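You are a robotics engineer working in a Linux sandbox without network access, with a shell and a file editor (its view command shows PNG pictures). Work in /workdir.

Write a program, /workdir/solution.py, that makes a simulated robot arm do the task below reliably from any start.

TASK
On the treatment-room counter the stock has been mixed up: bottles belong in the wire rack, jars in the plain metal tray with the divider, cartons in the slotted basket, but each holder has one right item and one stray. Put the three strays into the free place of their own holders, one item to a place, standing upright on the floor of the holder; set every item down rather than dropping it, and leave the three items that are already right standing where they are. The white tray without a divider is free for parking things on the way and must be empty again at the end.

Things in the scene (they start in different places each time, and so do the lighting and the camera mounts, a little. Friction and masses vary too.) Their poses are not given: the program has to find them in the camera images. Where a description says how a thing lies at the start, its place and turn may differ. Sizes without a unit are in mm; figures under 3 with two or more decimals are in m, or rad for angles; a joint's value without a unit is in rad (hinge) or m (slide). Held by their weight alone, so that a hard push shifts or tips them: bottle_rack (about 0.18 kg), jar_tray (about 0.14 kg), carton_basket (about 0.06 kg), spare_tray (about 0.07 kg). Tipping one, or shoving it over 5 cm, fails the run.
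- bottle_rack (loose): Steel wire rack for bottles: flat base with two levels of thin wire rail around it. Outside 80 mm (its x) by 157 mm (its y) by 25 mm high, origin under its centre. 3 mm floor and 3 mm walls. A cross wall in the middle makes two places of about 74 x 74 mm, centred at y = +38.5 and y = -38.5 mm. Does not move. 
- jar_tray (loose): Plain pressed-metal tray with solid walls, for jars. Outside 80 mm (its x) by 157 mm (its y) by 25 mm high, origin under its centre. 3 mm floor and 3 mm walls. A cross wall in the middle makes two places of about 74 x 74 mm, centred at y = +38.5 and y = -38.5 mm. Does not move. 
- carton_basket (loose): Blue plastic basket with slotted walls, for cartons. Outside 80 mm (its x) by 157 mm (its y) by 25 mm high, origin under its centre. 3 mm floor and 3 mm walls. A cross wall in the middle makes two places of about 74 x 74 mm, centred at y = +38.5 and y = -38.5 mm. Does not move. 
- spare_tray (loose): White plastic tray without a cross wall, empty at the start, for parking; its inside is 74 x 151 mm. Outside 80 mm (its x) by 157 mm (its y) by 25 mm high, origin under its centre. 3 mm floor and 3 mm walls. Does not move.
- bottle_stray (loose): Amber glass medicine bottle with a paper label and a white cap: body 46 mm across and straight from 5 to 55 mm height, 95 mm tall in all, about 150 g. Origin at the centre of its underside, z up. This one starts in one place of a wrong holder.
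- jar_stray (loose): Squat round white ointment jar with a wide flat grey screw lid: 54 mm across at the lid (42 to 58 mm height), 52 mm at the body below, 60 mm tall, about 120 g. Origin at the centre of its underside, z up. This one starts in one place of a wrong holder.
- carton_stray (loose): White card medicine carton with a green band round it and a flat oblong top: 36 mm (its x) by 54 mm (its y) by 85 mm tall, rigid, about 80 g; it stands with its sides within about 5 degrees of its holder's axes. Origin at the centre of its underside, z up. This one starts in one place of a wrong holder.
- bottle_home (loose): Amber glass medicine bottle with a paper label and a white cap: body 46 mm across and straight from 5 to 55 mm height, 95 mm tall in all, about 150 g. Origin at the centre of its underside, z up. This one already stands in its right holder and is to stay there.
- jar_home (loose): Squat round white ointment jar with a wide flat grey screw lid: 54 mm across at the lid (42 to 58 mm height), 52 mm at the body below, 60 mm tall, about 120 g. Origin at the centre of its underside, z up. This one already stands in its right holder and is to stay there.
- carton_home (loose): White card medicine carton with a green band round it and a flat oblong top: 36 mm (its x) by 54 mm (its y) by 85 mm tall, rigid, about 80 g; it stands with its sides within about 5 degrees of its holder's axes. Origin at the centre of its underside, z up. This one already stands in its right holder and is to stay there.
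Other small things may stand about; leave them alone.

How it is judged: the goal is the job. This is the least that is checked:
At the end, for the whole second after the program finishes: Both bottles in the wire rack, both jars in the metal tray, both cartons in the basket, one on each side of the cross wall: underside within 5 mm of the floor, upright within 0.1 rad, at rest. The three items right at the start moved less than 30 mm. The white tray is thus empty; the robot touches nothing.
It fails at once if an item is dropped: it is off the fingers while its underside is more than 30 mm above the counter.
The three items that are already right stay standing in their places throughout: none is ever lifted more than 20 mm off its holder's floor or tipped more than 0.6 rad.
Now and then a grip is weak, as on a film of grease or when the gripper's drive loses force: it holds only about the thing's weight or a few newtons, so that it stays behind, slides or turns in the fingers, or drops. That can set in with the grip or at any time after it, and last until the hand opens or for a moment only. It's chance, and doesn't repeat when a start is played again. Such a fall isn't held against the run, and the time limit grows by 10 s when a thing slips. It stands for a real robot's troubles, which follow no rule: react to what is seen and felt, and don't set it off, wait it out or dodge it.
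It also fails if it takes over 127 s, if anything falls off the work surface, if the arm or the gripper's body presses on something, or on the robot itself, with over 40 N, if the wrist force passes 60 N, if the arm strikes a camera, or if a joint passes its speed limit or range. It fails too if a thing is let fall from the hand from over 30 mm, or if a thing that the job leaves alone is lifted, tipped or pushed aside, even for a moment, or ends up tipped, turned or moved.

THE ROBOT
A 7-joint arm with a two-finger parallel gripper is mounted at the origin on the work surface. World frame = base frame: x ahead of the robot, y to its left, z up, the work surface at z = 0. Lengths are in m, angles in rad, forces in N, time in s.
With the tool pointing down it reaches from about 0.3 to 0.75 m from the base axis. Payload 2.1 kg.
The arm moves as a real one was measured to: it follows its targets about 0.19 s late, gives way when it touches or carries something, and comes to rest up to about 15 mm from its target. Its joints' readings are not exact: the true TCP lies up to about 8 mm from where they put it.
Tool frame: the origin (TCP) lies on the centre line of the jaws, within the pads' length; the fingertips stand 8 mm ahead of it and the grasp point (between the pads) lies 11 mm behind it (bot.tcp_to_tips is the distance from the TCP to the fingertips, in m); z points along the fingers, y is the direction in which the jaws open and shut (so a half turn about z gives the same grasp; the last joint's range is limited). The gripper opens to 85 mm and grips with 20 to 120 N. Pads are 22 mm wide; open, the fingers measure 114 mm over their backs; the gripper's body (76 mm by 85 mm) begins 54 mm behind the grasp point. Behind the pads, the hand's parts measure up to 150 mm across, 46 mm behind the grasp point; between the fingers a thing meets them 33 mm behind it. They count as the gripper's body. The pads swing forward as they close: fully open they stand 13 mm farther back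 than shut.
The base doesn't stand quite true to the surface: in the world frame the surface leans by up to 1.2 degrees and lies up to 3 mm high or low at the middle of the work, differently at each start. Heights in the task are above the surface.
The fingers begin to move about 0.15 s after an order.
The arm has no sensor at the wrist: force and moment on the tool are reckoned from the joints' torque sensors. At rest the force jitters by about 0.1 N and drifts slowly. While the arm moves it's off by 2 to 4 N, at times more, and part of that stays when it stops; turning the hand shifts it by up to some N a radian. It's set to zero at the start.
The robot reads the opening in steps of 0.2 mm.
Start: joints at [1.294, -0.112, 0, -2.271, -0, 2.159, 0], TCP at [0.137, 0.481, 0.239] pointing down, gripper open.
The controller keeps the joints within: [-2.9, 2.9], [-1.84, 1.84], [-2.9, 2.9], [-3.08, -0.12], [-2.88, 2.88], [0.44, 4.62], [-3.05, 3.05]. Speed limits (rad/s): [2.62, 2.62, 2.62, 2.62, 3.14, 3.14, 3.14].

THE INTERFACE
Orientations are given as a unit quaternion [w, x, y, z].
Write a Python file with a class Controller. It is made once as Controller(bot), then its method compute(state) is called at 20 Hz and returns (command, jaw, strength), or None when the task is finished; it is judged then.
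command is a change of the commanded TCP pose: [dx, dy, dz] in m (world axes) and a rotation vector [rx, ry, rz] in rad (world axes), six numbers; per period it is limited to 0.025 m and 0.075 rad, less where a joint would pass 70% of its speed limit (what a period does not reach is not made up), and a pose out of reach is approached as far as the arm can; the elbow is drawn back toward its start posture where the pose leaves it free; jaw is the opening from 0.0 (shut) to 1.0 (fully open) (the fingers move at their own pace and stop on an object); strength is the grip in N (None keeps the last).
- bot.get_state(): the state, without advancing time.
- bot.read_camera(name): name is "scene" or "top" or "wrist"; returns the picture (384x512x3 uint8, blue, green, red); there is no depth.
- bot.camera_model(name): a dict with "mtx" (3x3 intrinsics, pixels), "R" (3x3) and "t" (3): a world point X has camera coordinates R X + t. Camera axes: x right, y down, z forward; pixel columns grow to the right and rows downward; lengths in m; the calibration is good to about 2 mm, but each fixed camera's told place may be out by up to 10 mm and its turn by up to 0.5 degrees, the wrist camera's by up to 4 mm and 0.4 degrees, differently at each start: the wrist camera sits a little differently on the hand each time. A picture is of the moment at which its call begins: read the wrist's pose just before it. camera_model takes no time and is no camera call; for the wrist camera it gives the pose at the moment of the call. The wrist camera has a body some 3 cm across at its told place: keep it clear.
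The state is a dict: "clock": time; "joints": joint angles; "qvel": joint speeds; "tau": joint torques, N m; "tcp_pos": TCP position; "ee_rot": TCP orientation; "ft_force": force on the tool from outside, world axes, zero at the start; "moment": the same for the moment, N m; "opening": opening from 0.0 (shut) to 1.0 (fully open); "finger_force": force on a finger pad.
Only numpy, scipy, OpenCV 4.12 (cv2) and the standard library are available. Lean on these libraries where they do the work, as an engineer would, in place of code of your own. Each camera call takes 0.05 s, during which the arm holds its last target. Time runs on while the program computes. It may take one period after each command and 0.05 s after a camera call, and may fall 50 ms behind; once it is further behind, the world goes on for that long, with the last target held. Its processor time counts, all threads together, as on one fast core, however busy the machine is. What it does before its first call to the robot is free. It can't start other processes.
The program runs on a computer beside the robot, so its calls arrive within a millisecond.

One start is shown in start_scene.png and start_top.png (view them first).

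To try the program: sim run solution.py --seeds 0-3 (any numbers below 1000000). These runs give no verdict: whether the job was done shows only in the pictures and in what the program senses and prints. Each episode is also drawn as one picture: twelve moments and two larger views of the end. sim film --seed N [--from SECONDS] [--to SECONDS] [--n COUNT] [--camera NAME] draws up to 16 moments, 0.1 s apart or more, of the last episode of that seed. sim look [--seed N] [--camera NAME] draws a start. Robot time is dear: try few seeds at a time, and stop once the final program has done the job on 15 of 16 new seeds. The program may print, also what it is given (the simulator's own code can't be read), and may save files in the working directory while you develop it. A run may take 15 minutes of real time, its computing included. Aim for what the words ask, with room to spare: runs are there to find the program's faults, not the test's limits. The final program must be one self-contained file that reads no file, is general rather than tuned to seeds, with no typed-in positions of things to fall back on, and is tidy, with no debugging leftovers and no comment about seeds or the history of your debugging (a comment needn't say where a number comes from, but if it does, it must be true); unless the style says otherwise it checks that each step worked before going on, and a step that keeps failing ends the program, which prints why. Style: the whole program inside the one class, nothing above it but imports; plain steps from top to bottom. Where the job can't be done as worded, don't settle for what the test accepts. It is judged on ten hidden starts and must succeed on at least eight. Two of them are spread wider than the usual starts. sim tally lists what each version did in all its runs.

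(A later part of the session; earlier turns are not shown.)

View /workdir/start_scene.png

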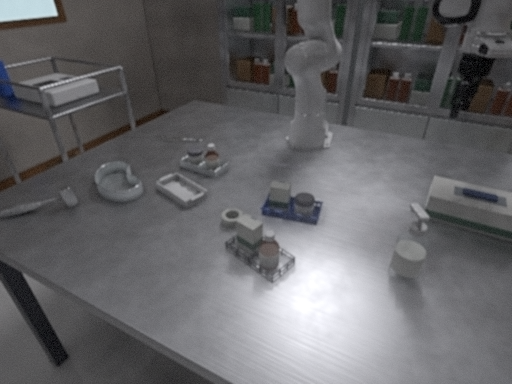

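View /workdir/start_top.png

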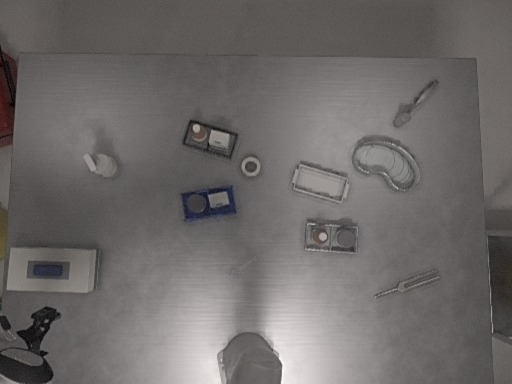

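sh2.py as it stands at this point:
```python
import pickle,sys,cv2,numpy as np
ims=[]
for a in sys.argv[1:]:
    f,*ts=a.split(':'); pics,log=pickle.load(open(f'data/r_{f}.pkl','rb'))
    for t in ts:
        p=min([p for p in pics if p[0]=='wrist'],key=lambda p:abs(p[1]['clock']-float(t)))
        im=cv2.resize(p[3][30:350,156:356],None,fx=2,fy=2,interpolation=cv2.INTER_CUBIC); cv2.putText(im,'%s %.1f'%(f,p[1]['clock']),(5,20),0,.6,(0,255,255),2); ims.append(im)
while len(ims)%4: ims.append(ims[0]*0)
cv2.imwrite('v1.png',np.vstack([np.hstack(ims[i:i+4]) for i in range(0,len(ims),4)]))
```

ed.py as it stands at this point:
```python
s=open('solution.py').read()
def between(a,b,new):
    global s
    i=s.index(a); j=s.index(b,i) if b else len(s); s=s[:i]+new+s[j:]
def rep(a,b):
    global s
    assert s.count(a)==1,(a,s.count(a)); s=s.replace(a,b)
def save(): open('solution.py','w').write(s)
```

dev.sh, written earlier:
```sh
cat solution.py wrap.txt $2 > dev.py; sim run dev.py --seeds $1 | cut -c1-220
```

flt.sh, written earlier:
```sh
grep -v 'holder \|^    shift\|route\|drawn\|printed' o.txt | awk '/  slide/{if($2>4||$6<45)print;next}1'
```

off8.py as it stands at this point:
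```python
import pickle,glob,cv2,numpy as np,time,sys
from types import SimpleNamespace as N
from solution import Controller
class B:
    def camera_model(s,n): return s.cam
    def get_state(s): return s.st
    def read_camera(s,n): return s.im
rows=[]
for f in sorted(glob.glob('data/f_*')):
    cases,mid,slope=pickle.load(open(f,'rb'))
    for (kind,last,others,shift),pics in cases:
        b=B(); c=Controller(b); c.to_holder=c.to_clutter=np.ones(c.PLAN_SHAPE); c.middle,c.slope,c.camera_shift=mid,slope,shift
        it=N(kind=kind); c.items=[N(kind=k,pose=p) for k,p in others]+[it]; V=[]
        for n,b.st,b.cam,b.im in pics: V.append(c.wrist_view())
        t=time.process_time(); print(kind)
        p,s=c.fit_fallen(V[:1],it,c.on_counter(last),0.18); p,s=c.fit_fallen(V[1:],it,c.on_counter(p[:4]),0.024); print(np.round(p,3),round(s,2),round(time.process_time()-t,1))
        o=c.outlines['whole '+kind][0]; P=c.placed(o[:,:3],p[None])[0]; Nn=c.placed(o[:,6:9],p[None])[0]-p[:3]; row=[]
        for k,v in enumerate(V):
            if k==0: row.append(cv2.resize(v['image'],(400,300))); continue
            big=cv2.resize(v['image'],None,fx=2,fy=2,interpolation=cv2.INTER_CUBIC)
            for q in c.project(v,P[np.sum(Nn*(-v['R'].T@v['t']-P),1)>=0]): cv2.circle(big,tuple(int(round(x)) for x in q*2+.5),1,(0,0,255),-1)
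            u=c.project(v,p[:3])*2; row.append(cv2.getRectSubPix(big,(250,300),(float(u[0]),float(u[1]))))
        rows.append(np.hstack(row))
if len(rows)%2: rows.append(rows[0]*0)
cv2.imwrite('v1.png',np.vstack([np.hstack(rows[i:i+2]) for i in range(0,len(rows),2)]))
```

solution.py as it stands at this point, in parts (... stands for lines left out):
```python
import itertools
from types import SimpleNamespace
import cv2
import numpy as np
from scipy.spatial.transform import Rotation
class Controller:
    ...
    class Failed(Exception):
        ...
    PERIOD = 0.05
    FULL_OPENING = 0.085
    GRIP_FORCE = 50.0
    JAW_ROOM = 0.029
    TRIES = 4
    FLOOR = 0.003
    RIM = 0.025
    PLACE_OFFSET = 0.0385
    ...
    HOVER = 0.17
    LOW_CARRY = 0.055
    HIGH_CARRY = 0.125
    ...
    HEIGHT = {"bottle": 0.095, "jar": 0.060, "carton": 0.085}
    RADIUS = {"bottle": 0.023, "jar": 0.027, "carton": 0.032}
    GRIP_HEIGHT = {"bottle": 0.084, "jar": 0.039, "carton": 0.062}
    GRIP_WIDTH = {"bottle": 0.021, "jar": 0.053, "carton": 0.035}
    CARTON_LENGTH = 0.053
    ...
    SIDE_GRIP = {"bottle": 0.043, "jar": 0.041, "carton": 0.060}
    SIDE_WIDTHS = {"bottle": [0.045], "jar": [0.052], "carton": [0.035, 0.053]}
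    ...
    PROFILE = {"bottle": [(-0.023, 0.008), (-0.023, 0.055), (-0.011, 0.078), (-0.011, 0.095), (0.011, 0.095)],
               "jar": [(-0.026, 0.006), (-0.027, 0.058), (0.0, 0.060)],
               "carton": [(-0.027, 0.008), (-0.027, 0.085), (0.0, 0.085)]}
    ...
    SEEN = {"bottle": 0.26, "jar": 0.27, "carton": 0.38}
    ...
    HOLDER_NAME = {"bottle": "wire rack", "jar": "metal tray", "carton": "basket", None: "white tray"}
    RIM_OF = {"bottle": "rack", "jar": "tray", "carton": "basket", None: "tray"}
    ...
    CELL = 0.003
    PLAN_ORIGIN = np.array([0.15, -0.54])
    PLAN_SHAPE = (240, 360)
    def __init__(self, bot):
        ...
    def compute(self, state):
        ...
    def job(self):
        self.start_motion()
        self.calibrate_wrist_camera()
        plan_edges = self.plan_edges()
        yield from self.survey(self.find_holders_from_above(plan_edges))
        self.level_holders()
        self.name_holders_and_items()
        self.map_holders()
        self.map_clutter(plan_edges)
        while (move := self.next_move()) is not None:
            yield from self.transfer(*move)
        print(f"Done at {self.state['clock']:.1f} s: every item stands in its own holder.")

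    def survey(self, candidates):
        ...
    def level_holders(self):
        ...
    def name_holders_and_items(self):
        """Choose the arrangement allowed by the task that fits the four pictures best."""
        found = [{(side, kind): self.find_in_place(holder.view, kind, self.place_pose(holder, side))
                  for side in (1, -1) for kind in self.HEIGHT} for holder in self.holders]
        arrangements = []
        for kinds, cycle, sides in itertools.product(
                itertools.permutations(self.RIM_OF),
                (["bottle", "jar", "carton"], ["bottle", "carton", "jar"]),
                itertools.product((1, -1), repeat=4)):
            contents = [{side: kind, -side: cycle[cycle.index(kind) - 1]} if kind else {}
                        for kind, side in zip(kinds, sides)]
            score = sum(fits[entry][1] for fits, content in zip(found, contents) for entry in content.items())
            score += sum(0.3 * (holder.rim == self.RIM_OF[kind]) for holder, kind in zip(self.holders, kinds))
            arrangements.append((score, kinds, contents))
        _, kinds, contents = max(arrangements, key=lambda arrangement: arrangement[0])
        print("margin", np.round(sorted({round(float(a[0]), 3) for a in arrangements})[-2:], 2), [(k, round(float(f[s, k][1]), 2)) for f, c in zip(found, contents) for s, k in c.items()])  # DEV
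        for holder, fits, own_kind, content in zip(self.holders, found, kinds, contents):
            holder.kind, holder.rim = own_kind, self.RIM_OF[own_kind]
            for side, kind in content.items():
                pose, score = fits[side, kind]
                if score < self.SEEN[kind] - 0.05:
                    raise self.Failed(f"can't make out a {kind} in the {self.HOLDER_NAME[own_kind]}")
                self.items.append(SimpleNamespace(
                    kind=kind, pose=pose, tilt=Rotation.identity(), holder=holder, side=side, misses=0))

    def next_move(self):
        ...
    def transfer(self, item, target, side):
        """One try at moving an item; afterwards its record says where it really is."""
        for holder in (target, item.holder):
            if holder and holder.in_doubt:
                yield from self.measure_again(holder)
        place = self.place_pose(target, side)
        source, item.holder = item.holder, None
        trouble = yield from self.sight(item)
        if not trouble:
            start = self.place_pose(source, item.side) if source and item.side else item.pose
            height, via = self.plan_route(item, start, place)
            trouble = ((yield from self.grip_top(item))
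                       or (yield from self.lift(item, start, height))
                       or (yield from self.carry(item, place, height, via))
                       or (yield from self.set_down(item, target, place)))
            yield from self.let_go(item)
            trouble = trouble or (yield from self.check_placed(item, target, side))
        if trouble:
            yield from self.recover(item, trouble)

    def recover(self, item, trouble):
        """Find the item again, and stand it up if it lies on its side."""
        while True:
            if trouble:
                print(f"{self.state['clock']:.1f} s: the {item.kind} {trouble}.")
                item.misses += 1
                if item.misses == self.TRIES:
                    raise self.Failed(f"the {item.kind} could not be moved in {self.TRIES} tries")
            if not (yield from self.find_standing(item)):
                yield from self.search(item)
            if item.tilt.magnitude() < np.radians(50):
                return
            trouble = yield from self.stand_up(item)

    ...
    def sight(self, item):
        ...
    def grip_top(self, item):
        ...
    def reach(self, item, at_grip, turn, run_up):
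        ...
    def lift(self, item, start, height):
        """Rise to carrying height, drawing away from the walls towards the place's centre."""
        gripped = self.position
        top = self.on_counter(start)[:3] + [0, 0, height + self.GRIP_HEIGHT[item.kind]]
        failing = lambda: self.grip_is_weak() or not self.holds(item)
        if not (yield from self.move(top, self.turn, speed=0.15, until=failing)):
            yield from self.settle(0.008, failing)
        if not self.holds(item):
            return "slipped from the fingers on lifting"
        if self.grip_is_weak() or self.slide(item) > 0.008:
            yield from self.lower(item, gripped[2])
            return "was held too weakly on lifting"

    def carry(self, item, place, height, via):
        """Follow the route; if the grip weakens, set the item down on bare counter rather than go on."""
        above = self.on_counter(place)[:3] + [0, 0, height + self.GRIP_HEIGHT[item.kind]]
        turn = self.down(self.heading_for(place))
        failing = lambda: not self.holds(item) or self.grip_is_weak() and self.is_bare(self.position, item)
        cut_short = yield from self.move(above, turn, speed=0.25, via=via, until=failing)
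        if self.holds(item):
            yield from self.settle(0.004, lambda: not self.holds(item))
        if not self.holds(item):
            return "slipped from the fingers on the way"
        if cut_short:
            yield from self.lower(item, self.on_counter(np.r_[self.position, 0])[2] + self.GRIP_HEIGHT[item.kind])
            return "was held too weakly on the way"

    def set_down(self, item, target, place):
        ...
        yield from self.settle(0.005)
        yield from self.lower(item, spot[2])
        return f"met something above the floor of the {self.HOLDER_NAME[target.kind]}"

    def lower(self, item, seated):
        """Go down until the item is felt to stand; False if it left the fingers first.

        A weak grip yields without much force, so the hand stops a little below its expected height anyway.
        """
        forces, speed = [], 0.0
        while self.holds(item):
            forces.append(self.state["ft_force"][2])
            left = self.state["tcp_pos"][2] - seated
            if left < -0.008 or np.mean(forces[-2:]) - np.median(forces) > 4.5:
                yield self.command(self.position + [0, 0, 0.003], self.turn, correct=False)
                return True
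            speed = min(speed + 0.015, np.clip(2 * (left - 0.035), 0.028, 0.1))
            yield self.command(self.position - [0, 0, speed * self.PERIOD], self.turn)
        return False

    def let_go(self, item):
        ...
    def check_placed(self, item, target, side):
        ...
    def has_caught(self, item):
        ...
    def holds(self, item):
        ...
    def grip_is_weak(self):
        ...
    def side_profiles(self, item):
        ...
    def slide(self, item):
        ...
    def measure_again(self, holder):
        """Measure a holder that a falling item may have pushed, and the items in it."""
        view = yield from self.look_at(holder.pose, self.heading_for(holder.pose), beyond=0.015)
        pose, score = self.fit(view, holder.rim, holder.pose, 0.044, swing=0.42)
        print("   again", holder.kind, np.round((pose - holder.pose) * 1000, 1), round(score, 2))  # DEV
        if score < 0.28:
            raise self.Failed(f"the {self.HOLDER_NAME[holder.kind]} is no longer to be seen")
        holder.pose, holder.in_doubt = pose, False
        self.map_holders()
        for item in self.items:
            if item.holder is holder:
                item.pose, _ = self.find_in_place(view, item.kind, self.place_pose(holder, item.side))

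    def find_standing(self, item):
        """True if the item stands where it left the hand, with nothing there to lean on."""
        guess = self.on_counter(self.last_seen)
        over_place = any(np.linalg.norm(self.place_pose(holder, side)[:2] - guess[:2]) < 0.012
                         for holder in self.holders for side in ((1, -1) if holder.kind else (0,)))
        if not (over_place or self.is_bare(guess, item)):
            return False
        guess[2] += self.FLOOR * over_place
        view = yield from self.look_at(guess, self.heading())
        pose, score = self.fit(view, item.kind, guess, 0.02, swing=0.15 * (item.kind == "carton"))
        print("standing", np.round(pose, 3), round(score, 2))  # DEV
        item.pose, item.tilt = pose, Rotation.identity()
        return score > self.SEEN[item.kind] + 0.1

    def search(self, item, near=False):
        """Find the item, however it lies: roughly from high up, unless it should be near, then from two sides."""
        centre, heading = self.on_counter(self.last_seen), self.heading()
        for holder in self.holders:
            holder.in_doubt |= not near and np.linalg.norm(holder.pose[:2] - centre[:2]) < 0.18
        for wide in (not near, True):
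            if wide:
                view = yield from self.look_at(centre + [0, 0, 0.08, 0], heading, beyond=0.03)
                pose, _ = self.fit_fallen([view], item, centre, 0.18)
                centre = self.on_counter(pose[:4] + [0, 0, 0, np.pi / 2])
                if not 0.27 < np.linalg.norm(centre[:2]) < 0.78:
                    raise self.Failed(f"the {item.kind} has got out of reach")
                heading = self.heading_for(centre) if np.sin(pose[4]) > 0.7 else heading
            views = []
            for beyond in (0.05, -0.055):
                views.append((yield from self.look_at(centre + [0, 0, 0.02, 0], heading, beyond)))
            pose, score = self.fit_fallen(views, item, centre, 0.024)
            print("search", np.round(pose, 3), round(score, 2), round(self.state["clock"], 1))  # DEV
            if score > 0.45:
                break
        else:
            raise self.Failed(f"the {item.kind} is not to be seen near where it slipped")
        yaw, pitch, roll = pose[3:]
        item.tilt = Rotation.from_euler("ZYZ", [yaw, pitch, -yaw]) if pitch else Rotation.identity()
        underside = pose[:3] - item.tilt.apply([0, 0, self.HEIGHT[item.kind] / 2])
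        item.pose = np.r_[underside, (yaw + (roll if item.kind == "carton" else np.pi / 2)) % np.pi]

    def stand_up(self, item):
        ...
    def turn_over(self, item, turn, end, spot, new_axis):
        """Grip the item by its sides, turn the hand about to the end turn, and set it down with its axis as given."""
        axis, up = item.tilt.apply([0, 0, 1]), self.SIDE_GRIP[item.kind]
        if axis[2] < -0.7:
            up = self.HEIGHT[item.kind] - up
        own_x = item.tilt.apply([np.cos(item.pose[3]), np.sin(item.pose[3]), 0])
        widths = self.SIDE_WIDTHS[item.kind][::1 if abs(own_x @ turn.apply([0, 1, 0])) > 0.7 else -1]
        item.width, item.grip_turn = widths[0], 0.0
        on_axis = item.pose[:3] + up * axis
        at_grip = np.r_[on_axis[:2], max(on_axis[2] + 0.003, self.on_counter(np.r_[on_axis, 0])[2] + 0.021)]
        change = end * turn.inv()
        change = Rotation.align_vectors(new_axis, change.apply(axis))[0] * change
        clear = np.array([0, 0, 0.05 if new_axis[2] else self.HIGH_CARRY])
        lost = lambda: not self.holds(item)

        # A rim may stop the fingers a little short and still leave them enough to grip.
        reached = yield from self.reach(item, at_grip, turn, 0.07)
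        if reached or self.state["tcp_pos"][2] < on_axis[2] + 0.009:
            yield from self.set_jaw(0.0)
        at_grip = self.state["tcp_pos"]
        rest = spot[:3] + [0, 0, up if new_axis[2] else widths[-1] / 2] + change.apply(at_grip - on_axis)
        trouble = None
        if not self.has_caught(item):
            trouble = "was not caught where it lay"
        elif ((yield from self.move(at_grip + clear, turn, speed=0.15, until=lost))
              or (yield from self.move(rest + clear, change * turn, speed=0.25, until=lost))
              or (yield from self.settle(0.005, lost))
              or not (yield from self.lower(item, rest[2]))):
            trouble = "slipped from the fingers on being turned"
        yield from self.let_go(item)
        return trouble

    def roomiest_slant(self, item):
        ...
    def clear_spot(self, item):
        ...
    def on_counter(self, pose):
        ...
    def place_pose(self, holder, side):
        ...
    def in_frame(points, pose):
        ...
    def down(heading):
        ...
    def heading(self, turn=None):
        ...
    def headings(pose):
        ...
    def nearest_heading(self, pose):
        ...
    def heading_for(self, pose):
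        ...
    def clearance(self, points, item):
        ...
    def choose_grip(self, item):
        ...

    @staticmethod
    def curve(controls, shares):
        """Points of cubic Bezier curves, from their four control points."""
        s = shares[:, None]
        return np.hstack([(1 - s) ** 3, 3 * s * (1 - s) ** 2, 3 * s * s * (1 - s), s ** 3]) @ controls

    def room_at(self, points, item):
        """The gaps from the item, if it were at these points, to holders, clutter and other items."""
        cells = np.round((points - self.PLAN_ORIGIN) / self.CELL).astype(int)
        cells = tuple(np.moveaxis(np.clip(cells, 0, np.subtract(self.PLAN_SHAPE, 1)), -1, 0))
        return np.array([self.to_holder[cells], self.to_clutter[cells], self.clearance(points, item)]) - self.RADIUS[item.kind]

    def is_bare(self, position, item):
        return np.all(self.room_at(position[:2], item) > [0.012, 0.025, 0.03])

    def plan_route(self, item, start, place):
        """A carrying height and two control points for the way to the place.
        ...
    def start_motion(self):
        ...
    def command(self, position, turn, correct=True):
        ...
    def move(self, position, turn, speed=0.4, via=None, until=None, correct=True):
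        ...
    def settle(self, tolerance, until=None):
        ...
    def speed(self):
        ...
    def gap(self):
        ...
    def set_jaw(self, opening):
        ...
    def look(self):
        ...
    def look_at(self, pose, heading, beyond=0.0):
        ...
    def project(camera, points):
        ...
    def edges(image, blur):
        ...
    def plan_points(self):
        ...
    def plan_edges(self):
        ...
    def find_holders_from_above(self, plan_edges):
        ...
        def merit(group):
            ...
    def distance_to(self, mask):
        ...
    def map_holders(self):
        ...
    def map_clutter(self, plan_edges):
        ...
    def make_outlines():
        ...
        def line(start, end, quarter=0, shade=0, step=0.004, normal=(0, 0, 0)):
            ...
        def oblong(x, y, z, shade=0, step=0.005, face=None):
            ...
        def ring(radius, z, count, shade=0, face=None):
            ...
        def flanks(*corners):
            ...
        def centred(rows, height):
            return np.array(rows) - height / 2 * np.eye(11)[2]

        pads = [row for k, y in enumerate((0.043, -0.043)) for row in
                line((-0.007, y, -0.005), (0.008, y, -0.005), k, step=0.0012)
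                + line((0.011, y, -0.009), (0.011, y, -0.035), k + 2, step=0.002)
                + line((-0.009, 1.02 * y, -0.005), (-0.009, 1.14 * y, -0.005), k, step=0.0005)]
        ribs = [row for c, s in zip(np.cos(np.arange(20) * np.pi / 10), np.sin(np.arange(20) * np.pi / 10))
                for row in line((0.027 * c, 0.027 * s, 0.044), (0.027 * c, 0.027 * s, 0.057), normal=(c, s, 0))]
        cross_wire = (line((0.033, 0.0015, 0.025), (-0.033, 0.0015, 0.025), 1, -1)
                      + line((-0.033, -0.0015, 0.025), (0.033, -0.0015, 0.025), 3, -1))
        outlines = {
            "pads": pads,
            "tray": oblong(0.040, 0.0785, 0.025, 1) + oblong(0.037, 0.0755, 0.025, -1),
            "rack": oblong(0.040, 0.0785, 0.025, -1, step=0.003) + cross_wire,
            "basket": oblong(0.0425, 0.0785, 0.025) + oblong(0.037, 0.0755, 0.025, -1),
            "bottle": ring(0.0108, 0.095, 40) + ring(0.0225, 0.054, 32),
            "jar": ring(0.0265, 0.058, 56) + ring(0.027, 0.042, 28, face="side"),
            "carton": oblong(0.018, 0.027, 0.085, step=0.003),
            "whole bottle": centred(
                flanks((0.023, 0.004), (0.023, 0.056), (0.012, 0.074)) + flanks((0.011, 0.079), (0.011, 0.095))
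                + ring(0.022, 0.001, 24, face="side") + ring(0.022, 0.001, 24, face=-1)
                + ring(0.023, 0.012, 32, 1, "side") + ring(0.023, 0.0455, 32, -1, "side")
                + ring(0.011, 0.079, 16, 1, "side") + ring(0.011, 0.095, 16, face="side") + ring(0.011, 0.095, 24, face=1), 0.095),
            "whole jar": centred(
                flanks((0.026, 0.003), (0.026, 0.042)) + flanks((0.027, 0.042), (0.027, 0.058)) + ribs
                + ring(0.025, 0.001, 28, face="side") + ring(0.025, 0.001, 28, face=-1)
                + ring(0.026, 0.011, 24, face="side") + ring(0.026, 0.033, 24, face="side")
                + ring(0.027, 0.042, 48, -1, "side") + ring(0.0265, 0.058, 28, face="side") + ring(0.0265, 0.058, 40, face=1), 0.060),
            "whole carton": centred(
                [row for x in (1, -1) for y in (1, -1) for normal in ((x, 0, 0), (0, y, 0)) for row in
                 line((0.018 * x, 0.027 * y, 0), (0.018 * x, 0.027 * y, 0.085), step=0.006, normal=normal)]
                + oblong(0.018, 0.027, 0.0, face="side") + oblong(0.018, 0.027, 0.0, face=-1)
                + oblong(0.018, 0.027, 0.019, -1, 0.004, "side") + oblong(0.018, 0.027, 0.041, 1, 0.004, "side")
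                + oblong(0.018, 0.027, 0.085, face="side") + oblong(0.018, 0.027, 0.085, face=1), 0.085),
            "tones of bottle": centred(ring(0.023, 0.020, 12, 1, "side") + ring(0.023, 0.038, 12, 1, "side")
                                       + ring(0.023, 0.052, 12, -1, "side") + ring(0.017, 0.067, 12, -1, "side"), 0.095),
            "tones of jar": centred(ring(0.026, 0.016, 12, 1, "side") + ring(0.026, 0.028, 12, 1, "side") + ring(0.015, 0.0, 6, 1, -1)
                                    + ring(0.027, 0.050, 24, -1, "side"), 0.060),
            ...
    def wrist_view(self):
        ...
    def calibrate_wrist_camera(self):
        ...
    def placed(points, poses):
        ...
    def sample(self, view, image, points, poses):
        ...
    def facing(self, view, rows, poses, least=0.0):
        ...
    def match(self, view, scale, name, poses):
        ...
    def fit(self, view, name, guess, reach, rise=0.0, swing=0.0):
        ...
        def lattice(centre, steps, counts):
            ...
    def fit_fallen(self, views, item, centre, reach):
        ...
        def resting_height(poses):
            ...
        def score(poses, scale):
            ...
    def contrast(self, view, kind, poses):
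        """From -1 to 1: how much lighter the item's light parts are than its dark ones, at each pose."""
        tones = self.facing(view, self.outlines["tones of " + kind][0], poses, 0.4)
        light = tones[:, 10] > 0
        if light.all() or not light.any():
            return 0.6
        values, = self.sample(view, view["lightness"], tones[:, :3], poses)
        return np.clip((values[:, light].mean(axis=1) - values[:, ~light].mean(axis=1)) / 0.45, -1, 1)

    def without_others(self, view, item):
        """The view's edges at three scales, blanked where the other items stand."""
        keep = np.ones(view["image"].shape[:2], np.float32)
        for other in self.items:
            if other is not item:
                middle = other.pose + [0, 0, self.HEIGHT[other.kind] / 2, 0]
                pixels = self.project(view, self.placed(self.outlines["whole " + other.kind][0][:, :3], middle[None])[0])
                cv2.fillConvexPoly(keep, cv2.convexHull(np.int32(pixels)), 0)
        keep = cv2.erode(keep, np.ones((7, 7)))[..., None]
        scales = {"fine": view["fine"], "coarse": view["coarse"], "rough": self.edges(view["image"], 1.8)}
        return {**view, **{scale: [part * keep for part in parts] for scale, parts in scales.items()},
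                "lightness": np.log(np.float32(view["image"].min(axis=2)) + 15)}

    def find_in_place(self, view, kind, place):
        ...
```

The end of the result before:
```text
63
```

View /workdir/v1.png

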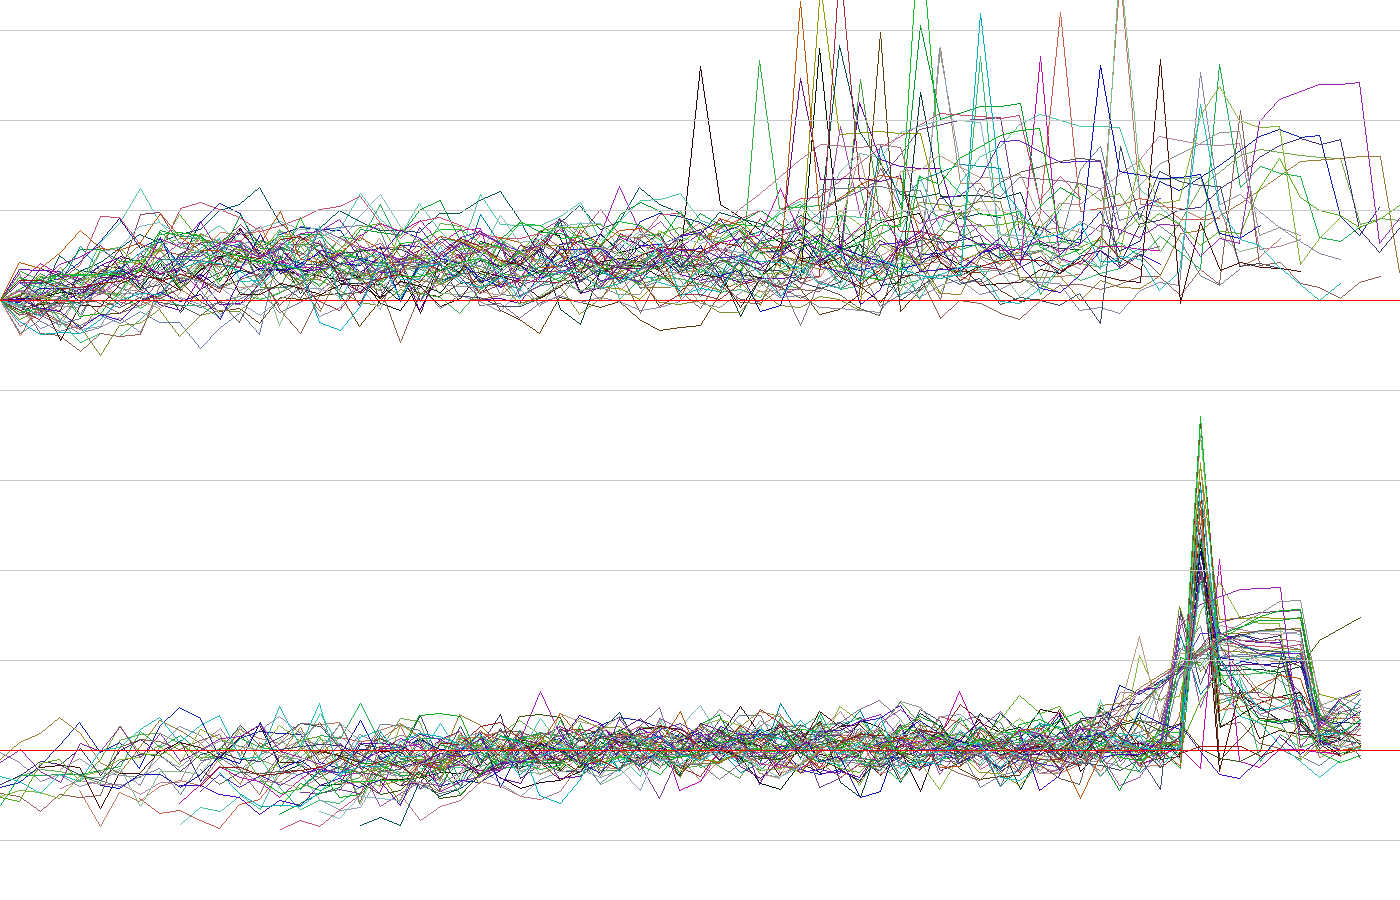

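```bash
cd /workdir; python3 - <<'E'
import pickle
for f in ('2657963','2617608'):
    pics,log=pickle.load(open(f'data/r_{f}.pkl','rb')); print([round(p[1]['clock'],1) for p in pics if p[0]=='wrist'])
E
python3 sh2.py 2657963:12:57:59.2:60.4 2617608:12:35:38:39.5
```

View /workdir/v1.png

```text
[0.0, 3.4, 5.2, 7.7, 9.6, 12.6, 15.3, 16.8, 39.7, 40.9, 57.4, 59.2, 60.4]
[0.0, 3.3, 5.4, 7.6, 9.5, 12.3, 15.8, 17.3, 22.0, 23.1, 25.5, 26.5, 28.2, 30.5, 33.5, 34.5, 40.0, 41.9, 44.1, 46.9, 48.4, 54.2, 55.9, 57.7, 61.3, 62.8, 68.3, 70.0, 71.6, 73.1, 75.8, 76.8, 82.0, 83.9]
```

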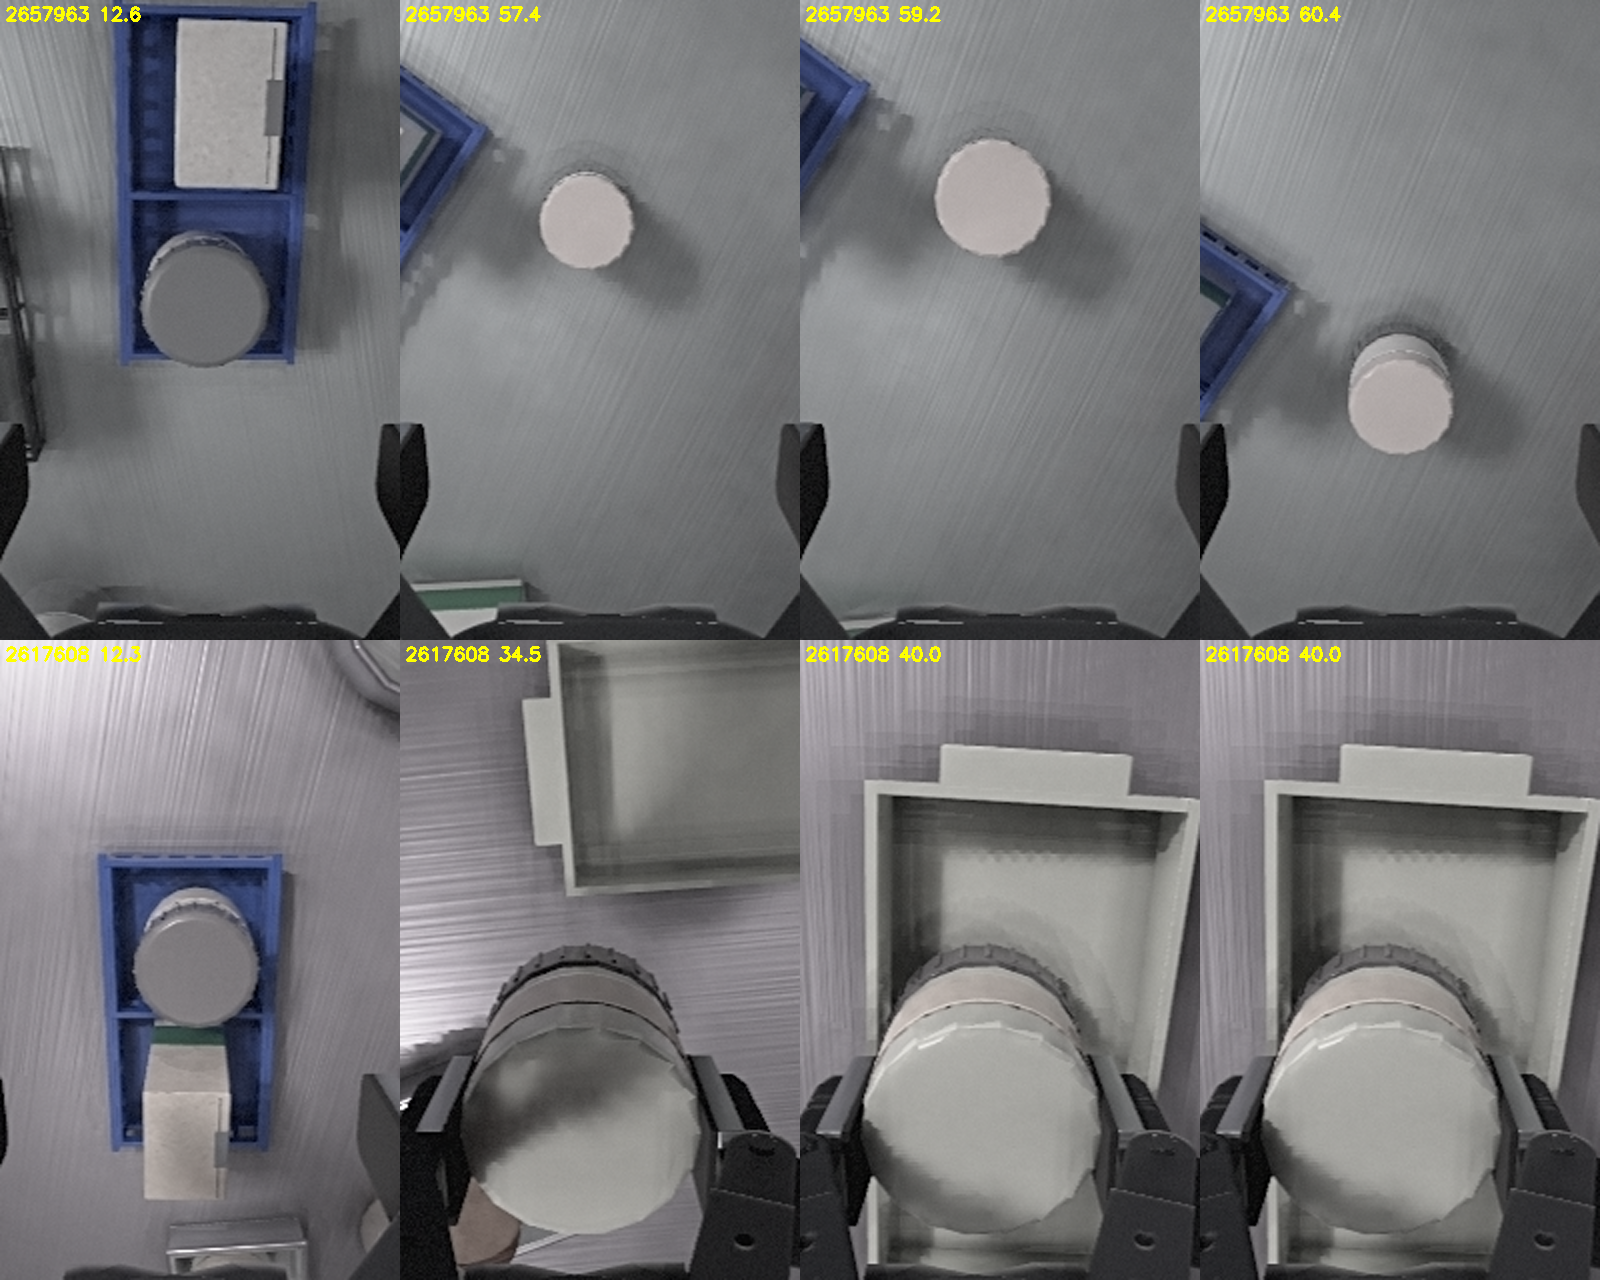

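```bash
cd /workdir; cat > jb.py <<'E'
import pickle,glob,numpy as np,cv2,io,contextlib
from solution import Controller
class B:
    def camera_model(s,n): return s.cam
    def get_state(s): return s.st
    def read_camera(s,n): return s.im
for f in sorted(glob.glob('data/r_2[456]*.pkl')):
    pics,log=pickle.load(open(f,'rb')); b=B(); c=Controller(b); out=[]
    for n,b.st,b.cam,b.im in pics:
        if n!='wrist' or b.st['clock']<1 or b.st['finger_force']>1 or b.st['tcp_pos'][2]<.14: continue
        v=c.wrist_view(); p,s=c.fit(v,'jar',np.r_[b.st['tcp_pos'][:2],0,0],0.062)
        if s>0.36:
            val=np.median(c.sample(v,v['image'],c.outlines['jar'][1][:,:3],p[None]))
            out.append('%d:%d'%(b.st['clock'],val))
    print(f[7:14],' '.join(out))
E
OMP_NUM_THREADS=1 python3 jb.py
```

```text
2473743 3:84 5:83 12:115 22:113 23:121 48:110 59:85
2474548 3:117 7:113 11:99 21:89 47:89 60:107
2477665 9:106 11:104 17:102 21:101 31:105 72:105
2478724 7:122 9:121 11:113 19:113 23:113 31:112 35:112 43:113 47:112 59:102 76:121 87:103 97:118
2482501 3:105 9:101 12:112 22:94 52:94 63:96
2483086 5:102 8:75 17:105 30:79 59:78 69:81
2485493 5:88 7:92 11:98 21:90 50:90 62:116
2490289 3:116 5:117 12:116 21:116 25:116 37:108 75:107 89:120
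2532875 5:109 7:115 14:114
2533042 3:89 5:99 14:122
2535931 5:94 7:115 12:99 18:101 21:100 33:101
2536341 3:104 15:95 23:106 26:99 36:100
2561389 7:95 12:117 25:144 44:110
2561794 3:99 10:81 34:173 43:83
2562350 5:108 19:176 42:106
2594548 3:78 5:86 12:91 25:68 48:138 51:173 105:68 118:94
2607446 5:122 10:86 11:90 22:126 95:116 106:88
2617608 5:114 7:129 12:124 25:169 26:181 30:159 41:181 71:111 73:177 83:186
2647584 5:91 11:110 14:84 88:112 90:107 92:86
2657963 5:109 7:101 12:110 57:175 59:173 60:170
2672502 3:111 7:120 16:110 31:105 34:105 44:104
2673051 7:106 11:111 13:108 23:103 97:115 99:105 111:113
2673588 5:72 12:72 14:73 25:73 109:73 119:80
2674538 3:93 12:113 14:111 23:109 35:186
2683080 5:104 9:87 14:97 27:95 75:94 85:106
2688198 5:98 10:109 12:110 26:97 114:92
2688384 5:98 10:109 12:110 26:97 114:92
```

```bash
cd /workdir; cp solution.py v3.py; cat > e.py <<'E'
from ed import *
rep('''        A weak grip yields without much force, so the hand stops a little below its expected height anyway.
''','''        The force reading shifts by some newtons as the arm gets going. A weak grip yields
        without much force, so the hand stops a little below its expected height anyway.
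''')
rep('''            if left < -0.008 or np.mean(forces[-2:]) - np.median(forces) > 4.5:
                yield''','''            rise = np.mean(forces[-2:]) - np.median(forces[len(forces) // 4:])
            if left < -0.008 or rise > (4.5 if len(forces) > 14 else 9.0):
                item.left_standing = True
                yield''')
rep('''                self.items.append(SimpleNamespace(
                    kind=kind, pose=pose, tilt=Rotation.identity(), holder=holder, side=side, misses=0))
''','''                self.items.append(SimpleNamespace(kind=kind, pose=pose, tilt=Rotation.identity(),
                                                  holder=holder, side=side, misses=0))

    def measure_mid_tone(self):
        """The lightness halfway between the jars' grey lids and the cartons' white tops."""
        self.mid_tone = np.mean([
            np.mean(self.sample(item.holder.view, self.lightness(item.holder.view),
                                self.outlines[item.kind][1][:, :3], item.pose[None]))
            for item in self.items if item.kind != "bottle"])
''')
rep('''        self.map_holders()
        self.map_clutter(''','''        self.measure_mid_tone()
        self.map_holders()
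        self.map_clutter(''')
rep('''        source, item.holder = item.holder, None
''','''        source, item.holder, item.left_standing = item.holder, None, False
''')
rep('''            if not (yield from self.find_standing(item)):
''','''            if not (item.left_standing and (yield from self.find_standing(item))):
''')
rep('''        if not self.holds(item):
            return "slipped from the fingers on lifting"
''','''        if not self.holds(item):
            item.left_standing = True
            return "slipped from the fingers on lifting"
''')
rep('''            yield from self.lower(item, gripped[2])
''','''            yield from self.lower(item, gripped[2])
            item.left_standing = True
''')
between('''        """True if the item stands where it left''','''        view = yield from self.look_at(guess, self.heading())''','''        """True if the item stands where it left the hand."""
        guess = self.on_counter(self.last_seen)
        guess[2] += self.FLOOR * (self.to_holder[self.plan_cells(guess[:2])] == 0)
''')
rep('''        centre, heading = self.on_counter(self.last_seen), self.heading()
''','''        centre, heading = self.on_counter(self.last_seen), self.heading()
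        item.left_standing = False
''')
rep('''    def room_at(self, points, item):
        """The gaps from the item, if it were at these points, to holders, clutter and other items."""
        cells = np.round((points - self.PLAN_ORIGIN) / self.CELL).astype(int)
        cells = tuple(np.moveaxis(np.clip(cells, 0, np.subtract(self.PLAN_SHAPE, 1)), -1, 0))
        return np.array([self.to_holder[cells], self.to_clutter[cells], self.clearance(points, item)]) - self.RADIUS[item.kind]
''','''    def plan_cells(self, points):
        cells = np.round((points - self.PLAN_ORIGIN) / self.CELL).astype(int)
        return tuple(np.moveaxis(np.clip(cells, 0, np.subtract(self.PLAN_SHAPE, 1)), -1, 0))

    def room_at(self, points, item):
        """The gaps from the item, if it were at these points, to holders, clutter and other items."""
        cells = self.plan_cells(points)
        distances = np.array([self.to_holder[cells], self.to_clutter[cells], self.clearance(points, item)])
        return distances - self.RADIUS[item.kind]
''')
rep('''        item.width, item.grip_turn = widths[0], 0.0
''','''        item.width, item.grip_turn = widths[0], np.pi / 2 * (widths[0] > widths[-1])
        # Beside a neighbour a bottle is taken by its cap, for which the hand opens less widely.
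        if item.kind == "bottle" and self.clearance((item.pose[:3] + up * axis)[:2], item) < 0.07:
            up, item.width = self.GRIP_HEIGHT["bottle"], self.GRIP_WIDTH["bottle"]
''')
rep('''+ ring(0.027, 0.050, 24, -1, "side"), 0.060),''','''+ ring(0.027, 0.050, 24, -1, "side") + ring(0.015, 0.060, 6, -1, 1), 0.060),''')
between('''        """From -1 to 1: how much lighter''','''    def without_others''','''        """From -1 to 1: how much lighter the item's light parts are than its dark ones, at each pose.

        If only one sort shows, as on a jar seen end on, it is compared with the mid tone.
        """
        tones = self.facing(view, self.outlines["tones of " + kind][0], poses, 0.4)
        if not len(tones):
            return 0.6
        values, = self.sample(view, view["lightness"], tones[:, :3], poses)
        light, dark = (values[:, part].mean(axis=1) if part.any() else self.mid_tone
                       for part in (tones[:, 10] > 0, tones[:, 10] < 0))
        return np.clip((light - dark) / (0.45 if np.ptp(tones[:, 10]) else 0.2), -1, 1)

    @staticmethod
    def lightness(view):
        return np.log(np.float32(view["image"].min(axis=2)) + 15)

''')
rep('''"lightness": np.log(np.float32(view["image"].min(axis=2)) + 15)}''','''"lightness": self.lightness(view)}''')
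rep('''        self.map_clutter(plan_edges)
''','''        self.map_clutter(plan_edges)
        print("mid", np.exp(self.mid_tone) - 15)  # DEV
''')
save()
E
python3 e.py; sed -i 's/c.middle,c.slope,c.camera_shift=mid,slope,shift/c.middle,c.slope,c.camera_shift=mid,slope,shift; c.mid_tone=np.log(145)/' off8.py; OMP_NUM_THREADS=1 python3 off8.py | grep -v cells
cat > off9.py <<'E'
import pickle,glob,cv2,numpy as np,time,sys
from types import SimpleNamespace as N
from solution import Controller
class B:
    def camera_model(s,n): return s.cam
    def get_state(s): return s.st
    def read_camera(s,n): return s.im
for f,ts in (('2657963',(59.2,60.4)),('2617608',(25.5,26.5)),('2657963',(12.6,)),('2617608',(12.3,))):
    pics,log=pickle.load(open(f'data/r_{f}.pkl','rb')); b=B(); c=Controller(b); c.to_holder=c.to_clutter=np.ones(c.PLAN_SHAPE); c.mid_tone=np.log(145)
    it=N(kind='jar'); c.items=[N(kind='jar',pose=np.array([.2,.5,0,0])),it]; V=[]
    for t in ts:
        n,b.st,b.cam,b.im=min([p for p in pics if p[0]=='wrist'],key=lambda p:abs(p[1]['clock']-t)); V.append(c.wrist_view())
    p,s=c.fit(V[0],'jar',np.r_[V[0]['tcp'][:2],0,0],0.062)
    print(f,c.fit_fallen(V,it,p,0.024))
E
OMP_NUM_THREADS=1 python3 off9.py
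```

```text
bottle
    fits [([183, 90, 0], 0.78), ([183, 90, 0], 0.78), ([184, 90, 0], 0.78), ([183, 92, 0], 0.75), ([184, 91, 0], 0.75), ([4, 90, 0], 0.55)]
    fits [([181, 90, 0], 0.6), ([183, 90, 0], 0.59), ([183, 90, 0], 0.59), ([183, 90, 0], 0.59), ([186, 86, 0], 0.54), ([185, 85, 0], 0.53)]
[ 0.338 -0.139  0.029  3.164  1.571  0.   ] 0.6 2.0
carton
    fits [([339, 90, 0], 0.83), ([164, 0, 0], 0.76), ([164, 0, 0], 0.76), ([164, 180, 0], 0.76), ([164, 180, 0], 0.76), ([338, 111, -2], 0.69)]
    fits [([339, 90, 0], 0.84), ([339, 90, 0], 0.84), ([340, 82, -5], 0.76), ([339, 75, -2], 0.74), ([338, 90, 90], 0.66), ([159, 0, 0], 0.47)]
[0.697 0.133 0.017 5.915 1.571 0.   ] 0.84 4.7
jar
    fits [([184, 90, 0], 0.59), ([183, 88, 0], 0.57), ([170, 26, 0], 0.47), ([61, 17, 0], 0.43), ([0, 0, 0], 0.4), ([29, 26, 0], 0.39)]
    fits [([181, 90, 0], 0.63), ([181, 90, 0], 0.63), ([181, 87, 0], 0.61), ([181, 87, 0], 0.61), ([181, 88, 0], 0.61), ([182, 79, 0], 0.47)]
[ 0.516 -0.28   0.031  3.159  1.571  0.   ] 0.63 2.4
bottle
    fits [([193, 90, 0], 0.78), ([193, 90, 0], 0.78), ([193, 90, 0], 0.78), ([193, 92, 0], 0.73), ([190, 109, 0], 0.6), ([14, 90, 0], 0.59)]
    fits [([193, 90, 0], 0.83), ([193, 90, 0], 0.83), ([193, 90, 0], 0.83), ([193, 90, 0], 0.83), ([193, 92, 0], 0.81), ([193, 92, 0], 0.81)]
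[0.5   0.16  0.024 3.374 1.571 0.   ] 0.83 2.1
carton
    fits [([188, 72, 4], 0.71), ([185, 108, -13], 0.67), ([191, 90, 0], 0.62), ([190, 90, 0], 0.62), ([183, 91, -16], 0.58), ([92, 0, 0], 0.48)]
    fits [([188, 71, 5], 0.85), ([188, 71, 4], 0.84), ([188, 90, 0], 0.66), ([189, 90, 90], 0.56), ([10, 0, 0], 0.48), ([100, 0, 0], 0.48)]
[ 0.484 -0.083  0.037  3.278  1.239  0.08 ] 0.85 5.2
jar
    fits [([198, 90, 0], 0.71), ([198, 90, 0], 0.71), ([197, 91, 0], 0.69), ([201, 105, 0], 0.57), ([18, 90, 0], 0.54), ([23, 71, 0], 0.38)]
    fits [([197, 90, 0], 0.69), ([197, 90, 0], 0.69), ([197, 90, 0], 0.66), ([197, 87, 0], 0.66), ([197, 82, 0], 0.61), ([17, 95, 0], 0.56)]
[ 0.44  -0.211  0.033  3.434  1.571  0.   ] 0.69 2.6
bottle
    fits [([-8, 79, 0], 0.78), ([352, 78, 0], 0.78), ([-8, 82, 0], 0.77), ([353, 90, 0], 0.71), ([-7, 90, 0], 0.69), ([245, 24, 0], 0.57)]
    fits [([-8, 81, 0], 0.72), ([352, 80, 0], 0.72), ([-8, 81, 0], 0.72), ([-8, 90, 0], 0.61), ([-9, 90, 0], 0.61), ([351, 90, 0], 0.61)]
[ 0.7   -0.03   0.038 -0.137  1.407  0.   ] 0.72 2.2
carton
    fits [([157, 90, 0], 0.84), ([157, 97, -2], 0.73), ([160, 68, -3], 0.68), ([157, 90, 90], 0.63), ([256, 90, 90], 0.6), ([73, 180, 0], 0.58)]
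    fits [([157, 90, 0], 0.96), ([157, 90, 0], 0.96), ([157, 90, 0], 0.96), ([157, 92, 1], 0.92), ([158, 84, 2], 0.85), ([157, 90, 90], 0.68)]
[0.31  0.138 0.02  2.746 1.571 0.   ] 0.96 4.4
jar
    fits [([180, 57, 0], 0.6), ([2, 0, 0], 0.55), ([222, 18, 0], 0.49), ([154, 18, 0], 0.47), ([-4, 117, 0], 0.44), ([303, 20, 0], 0.41)]
    fits [([183, 53, 0], 0.61), ([182, 53, 0], 0.61), ([182, 53, 0], 0.61), ([361, 133, 0], 0.5), ([2, 132, 0], 0.49), ([156, 15, 0], 0.46)]
[0.498 0.191 0.042 3.186 0.924 0.   ] 0.61 2.4
    cells 109
    fits [([-10, 180, 0], 0.56), ([109, 162, 0], 0.47), ([179, 115, 0], 0.32), ([167, 116, 0], 0.31), ([167, 116, 0], 0.31), ([169, 90, 0], 0.29)]
2657963 (array([ 0.36412337,  0.16026612,  0.03042834, -0.17931337,  3.14159265,
        0.        ]), np.float64(0.5616266592545961))
    cells 109
    fits [([-8, 180, 0], 0.46), ([115, 125, 0], 0.4), ([120, 121, 0], 0.39), ([110, 90, 0], 0.36), ([114, 90, 0], 0.36), ([114, 90, 0], 0.36)]
2617608 (array([ 0.53202605,  0.15174704,  0.03143292, -0.14304479,  3.14159265,
        0.        ]), np.float64(0.4573209549662537))
    cells 109
    fits [([5, 0, 0], 0.72), ([265, 24, 0], 0.66), ([212, 8, 0], 0.64), ([235, 16, 0], 0.63), ([307, 16, 0], 0.62), ([329, 25, 0], 0.48)]
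2657963 (array([0.5084021 , 0.24973663, 0.03196903, 0.08835212, 0.        ,
       0.        ]), np.float64(0.7216252672757411))
    cells 109
    fits [([270, 20, 0], 0.7), ([286, 25, 0], 0.58), ([2, 0, 0], 0.53), ([319, 28, 0], 0.46), ([232, 28, 0], 0.44), ([133, 114, 0], 0.4)]
2617608 (array([ 0.69591996, -0.18244082,  0.03410466,  4.70446871,  0.34307381,
        0.        ]), np.float64(0.6997482151914197))
```

```bash
cd /workdir; cat > e.py <<'E'
from ed import *
rep('''        if not self.holds(item):
            item.left_standing = True
            return "slipped from the fingers on lifting"
        if self.grip_is_weak() or self.slide(item) > 0.008:
            yield from self.lower(item, gripped[2])
            item.left_standing = True
            return "was held too weakly on lifting"
''','''        if failing() or self.slide(item) > 0.008:
            item.left_standing = True
            put_back = yield from self.lower(item, gripped[2])
            return "was held too weakly on lifting" if put_back else "slipped from the fingers on lifting"
''')
rep("if score > 0.45:","if score > 0.42:")
save()
E
python3 e.py; cat i2.txt | tail -1; bash dev.sh 25,30,33 i2.txt > o.txt; bash flt.sh | grep -v cells
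```

```text
KINDS=['jar','bottle','carton']
seed 25: stopped at 147.01 s: out of time (147.01 s, 13.09 s of it while the program computed)
  peaks (forces smoothed over 0.04 s; joint_speed as a share of its limit): {'wrist_N': 14.05, 'joint_speed': 0.67}
    margin [4.3  4.95] [('jar', 0.52), ('bottle', 0.47), ('carton', 0.66), ('jar', 0.68), ('bottle', 0.65), ('carton', 0.77)]
    mid 150.69092
    sight jar [ 0.693 -0.193  0.008  0.22 ] [-1.4 -1.4  0.   0. ] 0.61 12.5
    contact [ 0.7 -0.1  3.7] 3.7
    placed jar [ 2.2 -1.1  0.   0. ] 0.43 27.3
    sight carton [ 0.509 -0.153  0.006 -0.055] [ 0.  -0.6  0.  11.5] 0.76 29.5
    INJECT carton 34.8 0.125
    36.0 s: the carton slipped from the fingers on the way.
        fits [([180, 70, -7], 0.77), ([180, 90, 0], 0.69), ([-1, 90, 0], 0.64), ([173, 114, -12], 0.64), ([190, 47, 3], 0.62), ([180, 115, 89], 0.54)]
        fits [([180, 67, 0], 0.82), ([178, 90, 0], 0.56), ([2, 180, 0], 0.55), ([180, 87, -2], 0.53), ([0, 106, 0], 0.5), ([0, 0, 0], 0.47)]
    search [ 5.710e-01 -2.060e-01  3.800e-02  3.142e+00  1.173e+00 -2.000e-03] 0.82 44.8
    spot [ 0.359 -0.022] 1.51 0.025
        fits [([86, 92, -2], 0.89), ([86, 90, 90], 0.63), ([267, 90, 0], 0.55), ([266, 85, 0], 0.53), ([-5, 180, 0], 0.5), ([86, 0, 0], 0.48)]
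    search [ 0.361 -0.051  0.022  1.503  1.6   -0.031] 0.89 60.6
    71.4 s: the carton slipped from the fingers on being turned.
        fits [([84, 90, 0], 1.04), ([84, 82, -2], 1.0), ([84, 93, 4], 0.95), ([85, 90, 90], 0.81), ([-4, 180, 0], 0.72), ([176, 180, 0], 0.72)]
        fits [([84, 90, 0], 0.89), ([85, 90, 0], 0.89), ([85, 90, 0], 0.89), ([84, 81, 4], 0.78), ([85, 90, 90], 0.65), ([85, 0, 0], 0.57)]
    search [ 0.375 -0.051  0.019  1.473  1.571  0.   ] 0.89 77.3
    spot [ 0.359 -0.022] 1.51 0.025
        fits [([86, 90, 0], 0.92), ([85, 90, 0], 0.92), ([86, 90, 0], 0.92), ([85, 79, -2], 0.84), ([85, 80, 4], 0.77), ([85, 90, 90], 0.65)]
    search [ 0.364 -0.04   0.021  1.493  1.571  0.   ] 0.92 90.7
    standing [ 0.371 -0.021  0.002  1.516] 0.71
       again carton [ 0.2 -0.3  0.  -5.4] 0.48
    sight carton [ 0.371 -0.022  0.002  1.523] [ 0.8 -1.5  0.   6.6] 0.55 111.6
    contact [ 0.4  0.6 -4. ] -4.0
    placed carton [ 0.3  4.3  0.  15.7] 0.59 124.0
    data/r_2725664.pkl
       again bottle [-2.9  1.8  0.  -6.5] 0.59
    sight bottle [0.597 0.099 0.008 0.311] [-0.1  3.   0.   0. ] 0.6 127.7
    contact [ 2.  -0.2  5.1] 5.1
    placed bottle [3.1 0.8 0.  0. ] 0.6 139.3
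    sight jar [0.49  0.229 0.006 0.205] [ 1.8 -1.1  0.   0. ] 0.45 143.4
seed 30: ran (91.97 s, 7.77 s of it while the program computed)
  peaks (forces smoothed over 0.04 s; joint_speed as a share of its limit): {'wrist_N': 14.84, 'joint_speed': 0.68}
    margin [4.17 4.76] [('carton', 0.65), ('jar', 0.68), ('jar', 0.41), ('bottle', 0.63), ('bottle', 0.45), ('carton', 0.74)]
    mid 142.07024
    sight jar [ 0.424  0.229  0.004 -0.251] [-0.7 -1.4  0.   0. ] 0.56 16.3
    contact [2.  0.9 5.2] 5.2
    placed jar [ 3.7 -0.1  0.   0. ] 0.45 26.6
    sight carton [ 0.623 -0.215  0.011  0.02 ] [ 2.2 -1.6  0.   1.3] 0.66 29.0
    contact [1.1 1.5 3.8] -0.2
    placed carton [  0.7  -0.6   0.  -16.1] 0.69 41.0
    sight bottle [ 0.487 -0.218  0.01   0.119] [-1.  -1.2  0.   0. ] 0.54 43.2
    INJECT bottle 47.6 0.055
    49.2 s: the bottle slipped from the fingers on the way.
        fits [([-3, 31, 0], 0.75), ([84, 90, 0], 0.44), ([262, 90, 0], 0.42), ([28, 30, 0], 0.35), ([78, 126, 0], 0.35), ([246, 102, 0], 0.31)]
        fits [([357, 31, 0], 0.62), ([-3, 31, 0], 0.62), ([-6, 0, 0], 0.4), ([0, 180, 0], 0.34), ([300, 25, 0], 0.32), ([275, 108, 0], 0.31)]
    search [ 0.653 -0.235  0.06   6.23   0.546  0.   ] 0.62 54.0
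       again bottle [-1.3  0.1  0.  14.6] 0.62
    67.2 s: the bottle could not be reached.
        fits [([7, 80, 0], 0.73), ([6, 90, 0], 0.66), ([6, 90, 0], 0.66), ([186, 119, 0], 0.55), ([4, 106, 0], 0.44), ([294, 31, 0], 0.42)]
        fits [([7, 82, 0], 0.75), ([7, 81, 0], 0.75), ([7, 79, 0], 0.73), ([8, 90, 0], 0.69), ([368, 90, 0], 0.69), ([8, 90, 0], 0.69)]
    search [ 0.594 -0.215  0.031  0.119  1.429  0.   ] 0.75 79.0
    spot [ 0.697 -0.063] -1.66 0.026
    88.1 s: the bottle was not caught where it lay.
        fits [([5, 180, 0], 0.38), ([162, 90, 0], 0.35), ([167, 17, 0], 0.33), ([-7, 0, 0], 0.29), ([168, 110, 0], 0.28), ([150, 114, 0], 0.28)]
    Stopped at 89.8 s: the bottle has got out of reach.
    data/r_2723333.pkl
seed 33: ran (90.15 s, 6.0 s of it while the program computed)
  peaks (forces smoothed over 0.04 s; joint_speed as a share of its limit): {'wrist_N': 8.58, 'joint_speed': 0.43}
    margin [4.28 4.97] [('jar', 0.5), ('bottle', 0.51), ('bottle', 0.69), ('carton', 0.74), ('carton', 0.71), ('jar', 0.61)]
    mid 134.4381
    sight jar [ 0.471 -0.259  0.01   0.041] [0.8 1.5 0.  0. ] 0.58 14.1
    INJECT jar 18.5 0.055
    20.5 s: the jar slipped from the fingers on the way.
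        fits [([-10, 0, 0], 0.58), ([30, 19, 0], 0.54), ([138, 16, 0], 0.52), ([108, 21, 0], 0.45), ([49, 24, 0], 0.43), ([263, 111, 0], 0.42)]
        fits [([-2, 0, 0], 0.62), ([82, 19, 0], 0.61), ([276, 0, 0], 0.59), ([179, 2, 0], 0.59), ([18, 2, 0], 0.58), ([106, 17, 0], 0.57)]
    search [ 0.566 -0.229  0.034 -0.036  0.     0.   ] 0.62 25.8
       again None [-0.5 -0.5  0.  -0.4] 0.73
    sight jar [ 0.565 -0.227  0.004  1.535] [-1.2  2.2  0.   0. ] 0.49 30.3
       slide 12 0.21 0.24 51.7 52.9
    contact [ 2.6 -0.2  7.7] 7.7
    placed jar [ 5.1 -0.4  0.   0. ] 0.52 40.4
       again carton [-0.1 -0.6  0.  -0.9] 0.47
    sight carton [ 0.684  0.238 -0.001 -0.191] [ 0.9 -0.2  0.  -7.1] 0.78 47.9
    contact [ 0.7  0.3 -3.9] -3.9
    placed carton [ 0.9  1.   0.  -2.3] 0.73 61.0
    sight bottle [ 0.508  0.253  0.005 -0.306] [ 0.8 -0.2  0.   0. ] 0.51 64.3
    contact [1.6 0.7 6. ] 6.0
    placed bottle [2.5 3.9 0.  0. ] 0.53 74.5
    sight jar [ 0.688 -0.215  0.003 -0.077] [ 0.1 -1.7  0.   0. ] 0.51 76.8
    contact [ 1.5  0.8 -0.4] -0.4
    placed jar [5.7 0.6 0.  0. ] 0.46 88.8
    Done at 88.8 s: every item stands in its own holder.
    data/r_2721447.pkl
3 run
```

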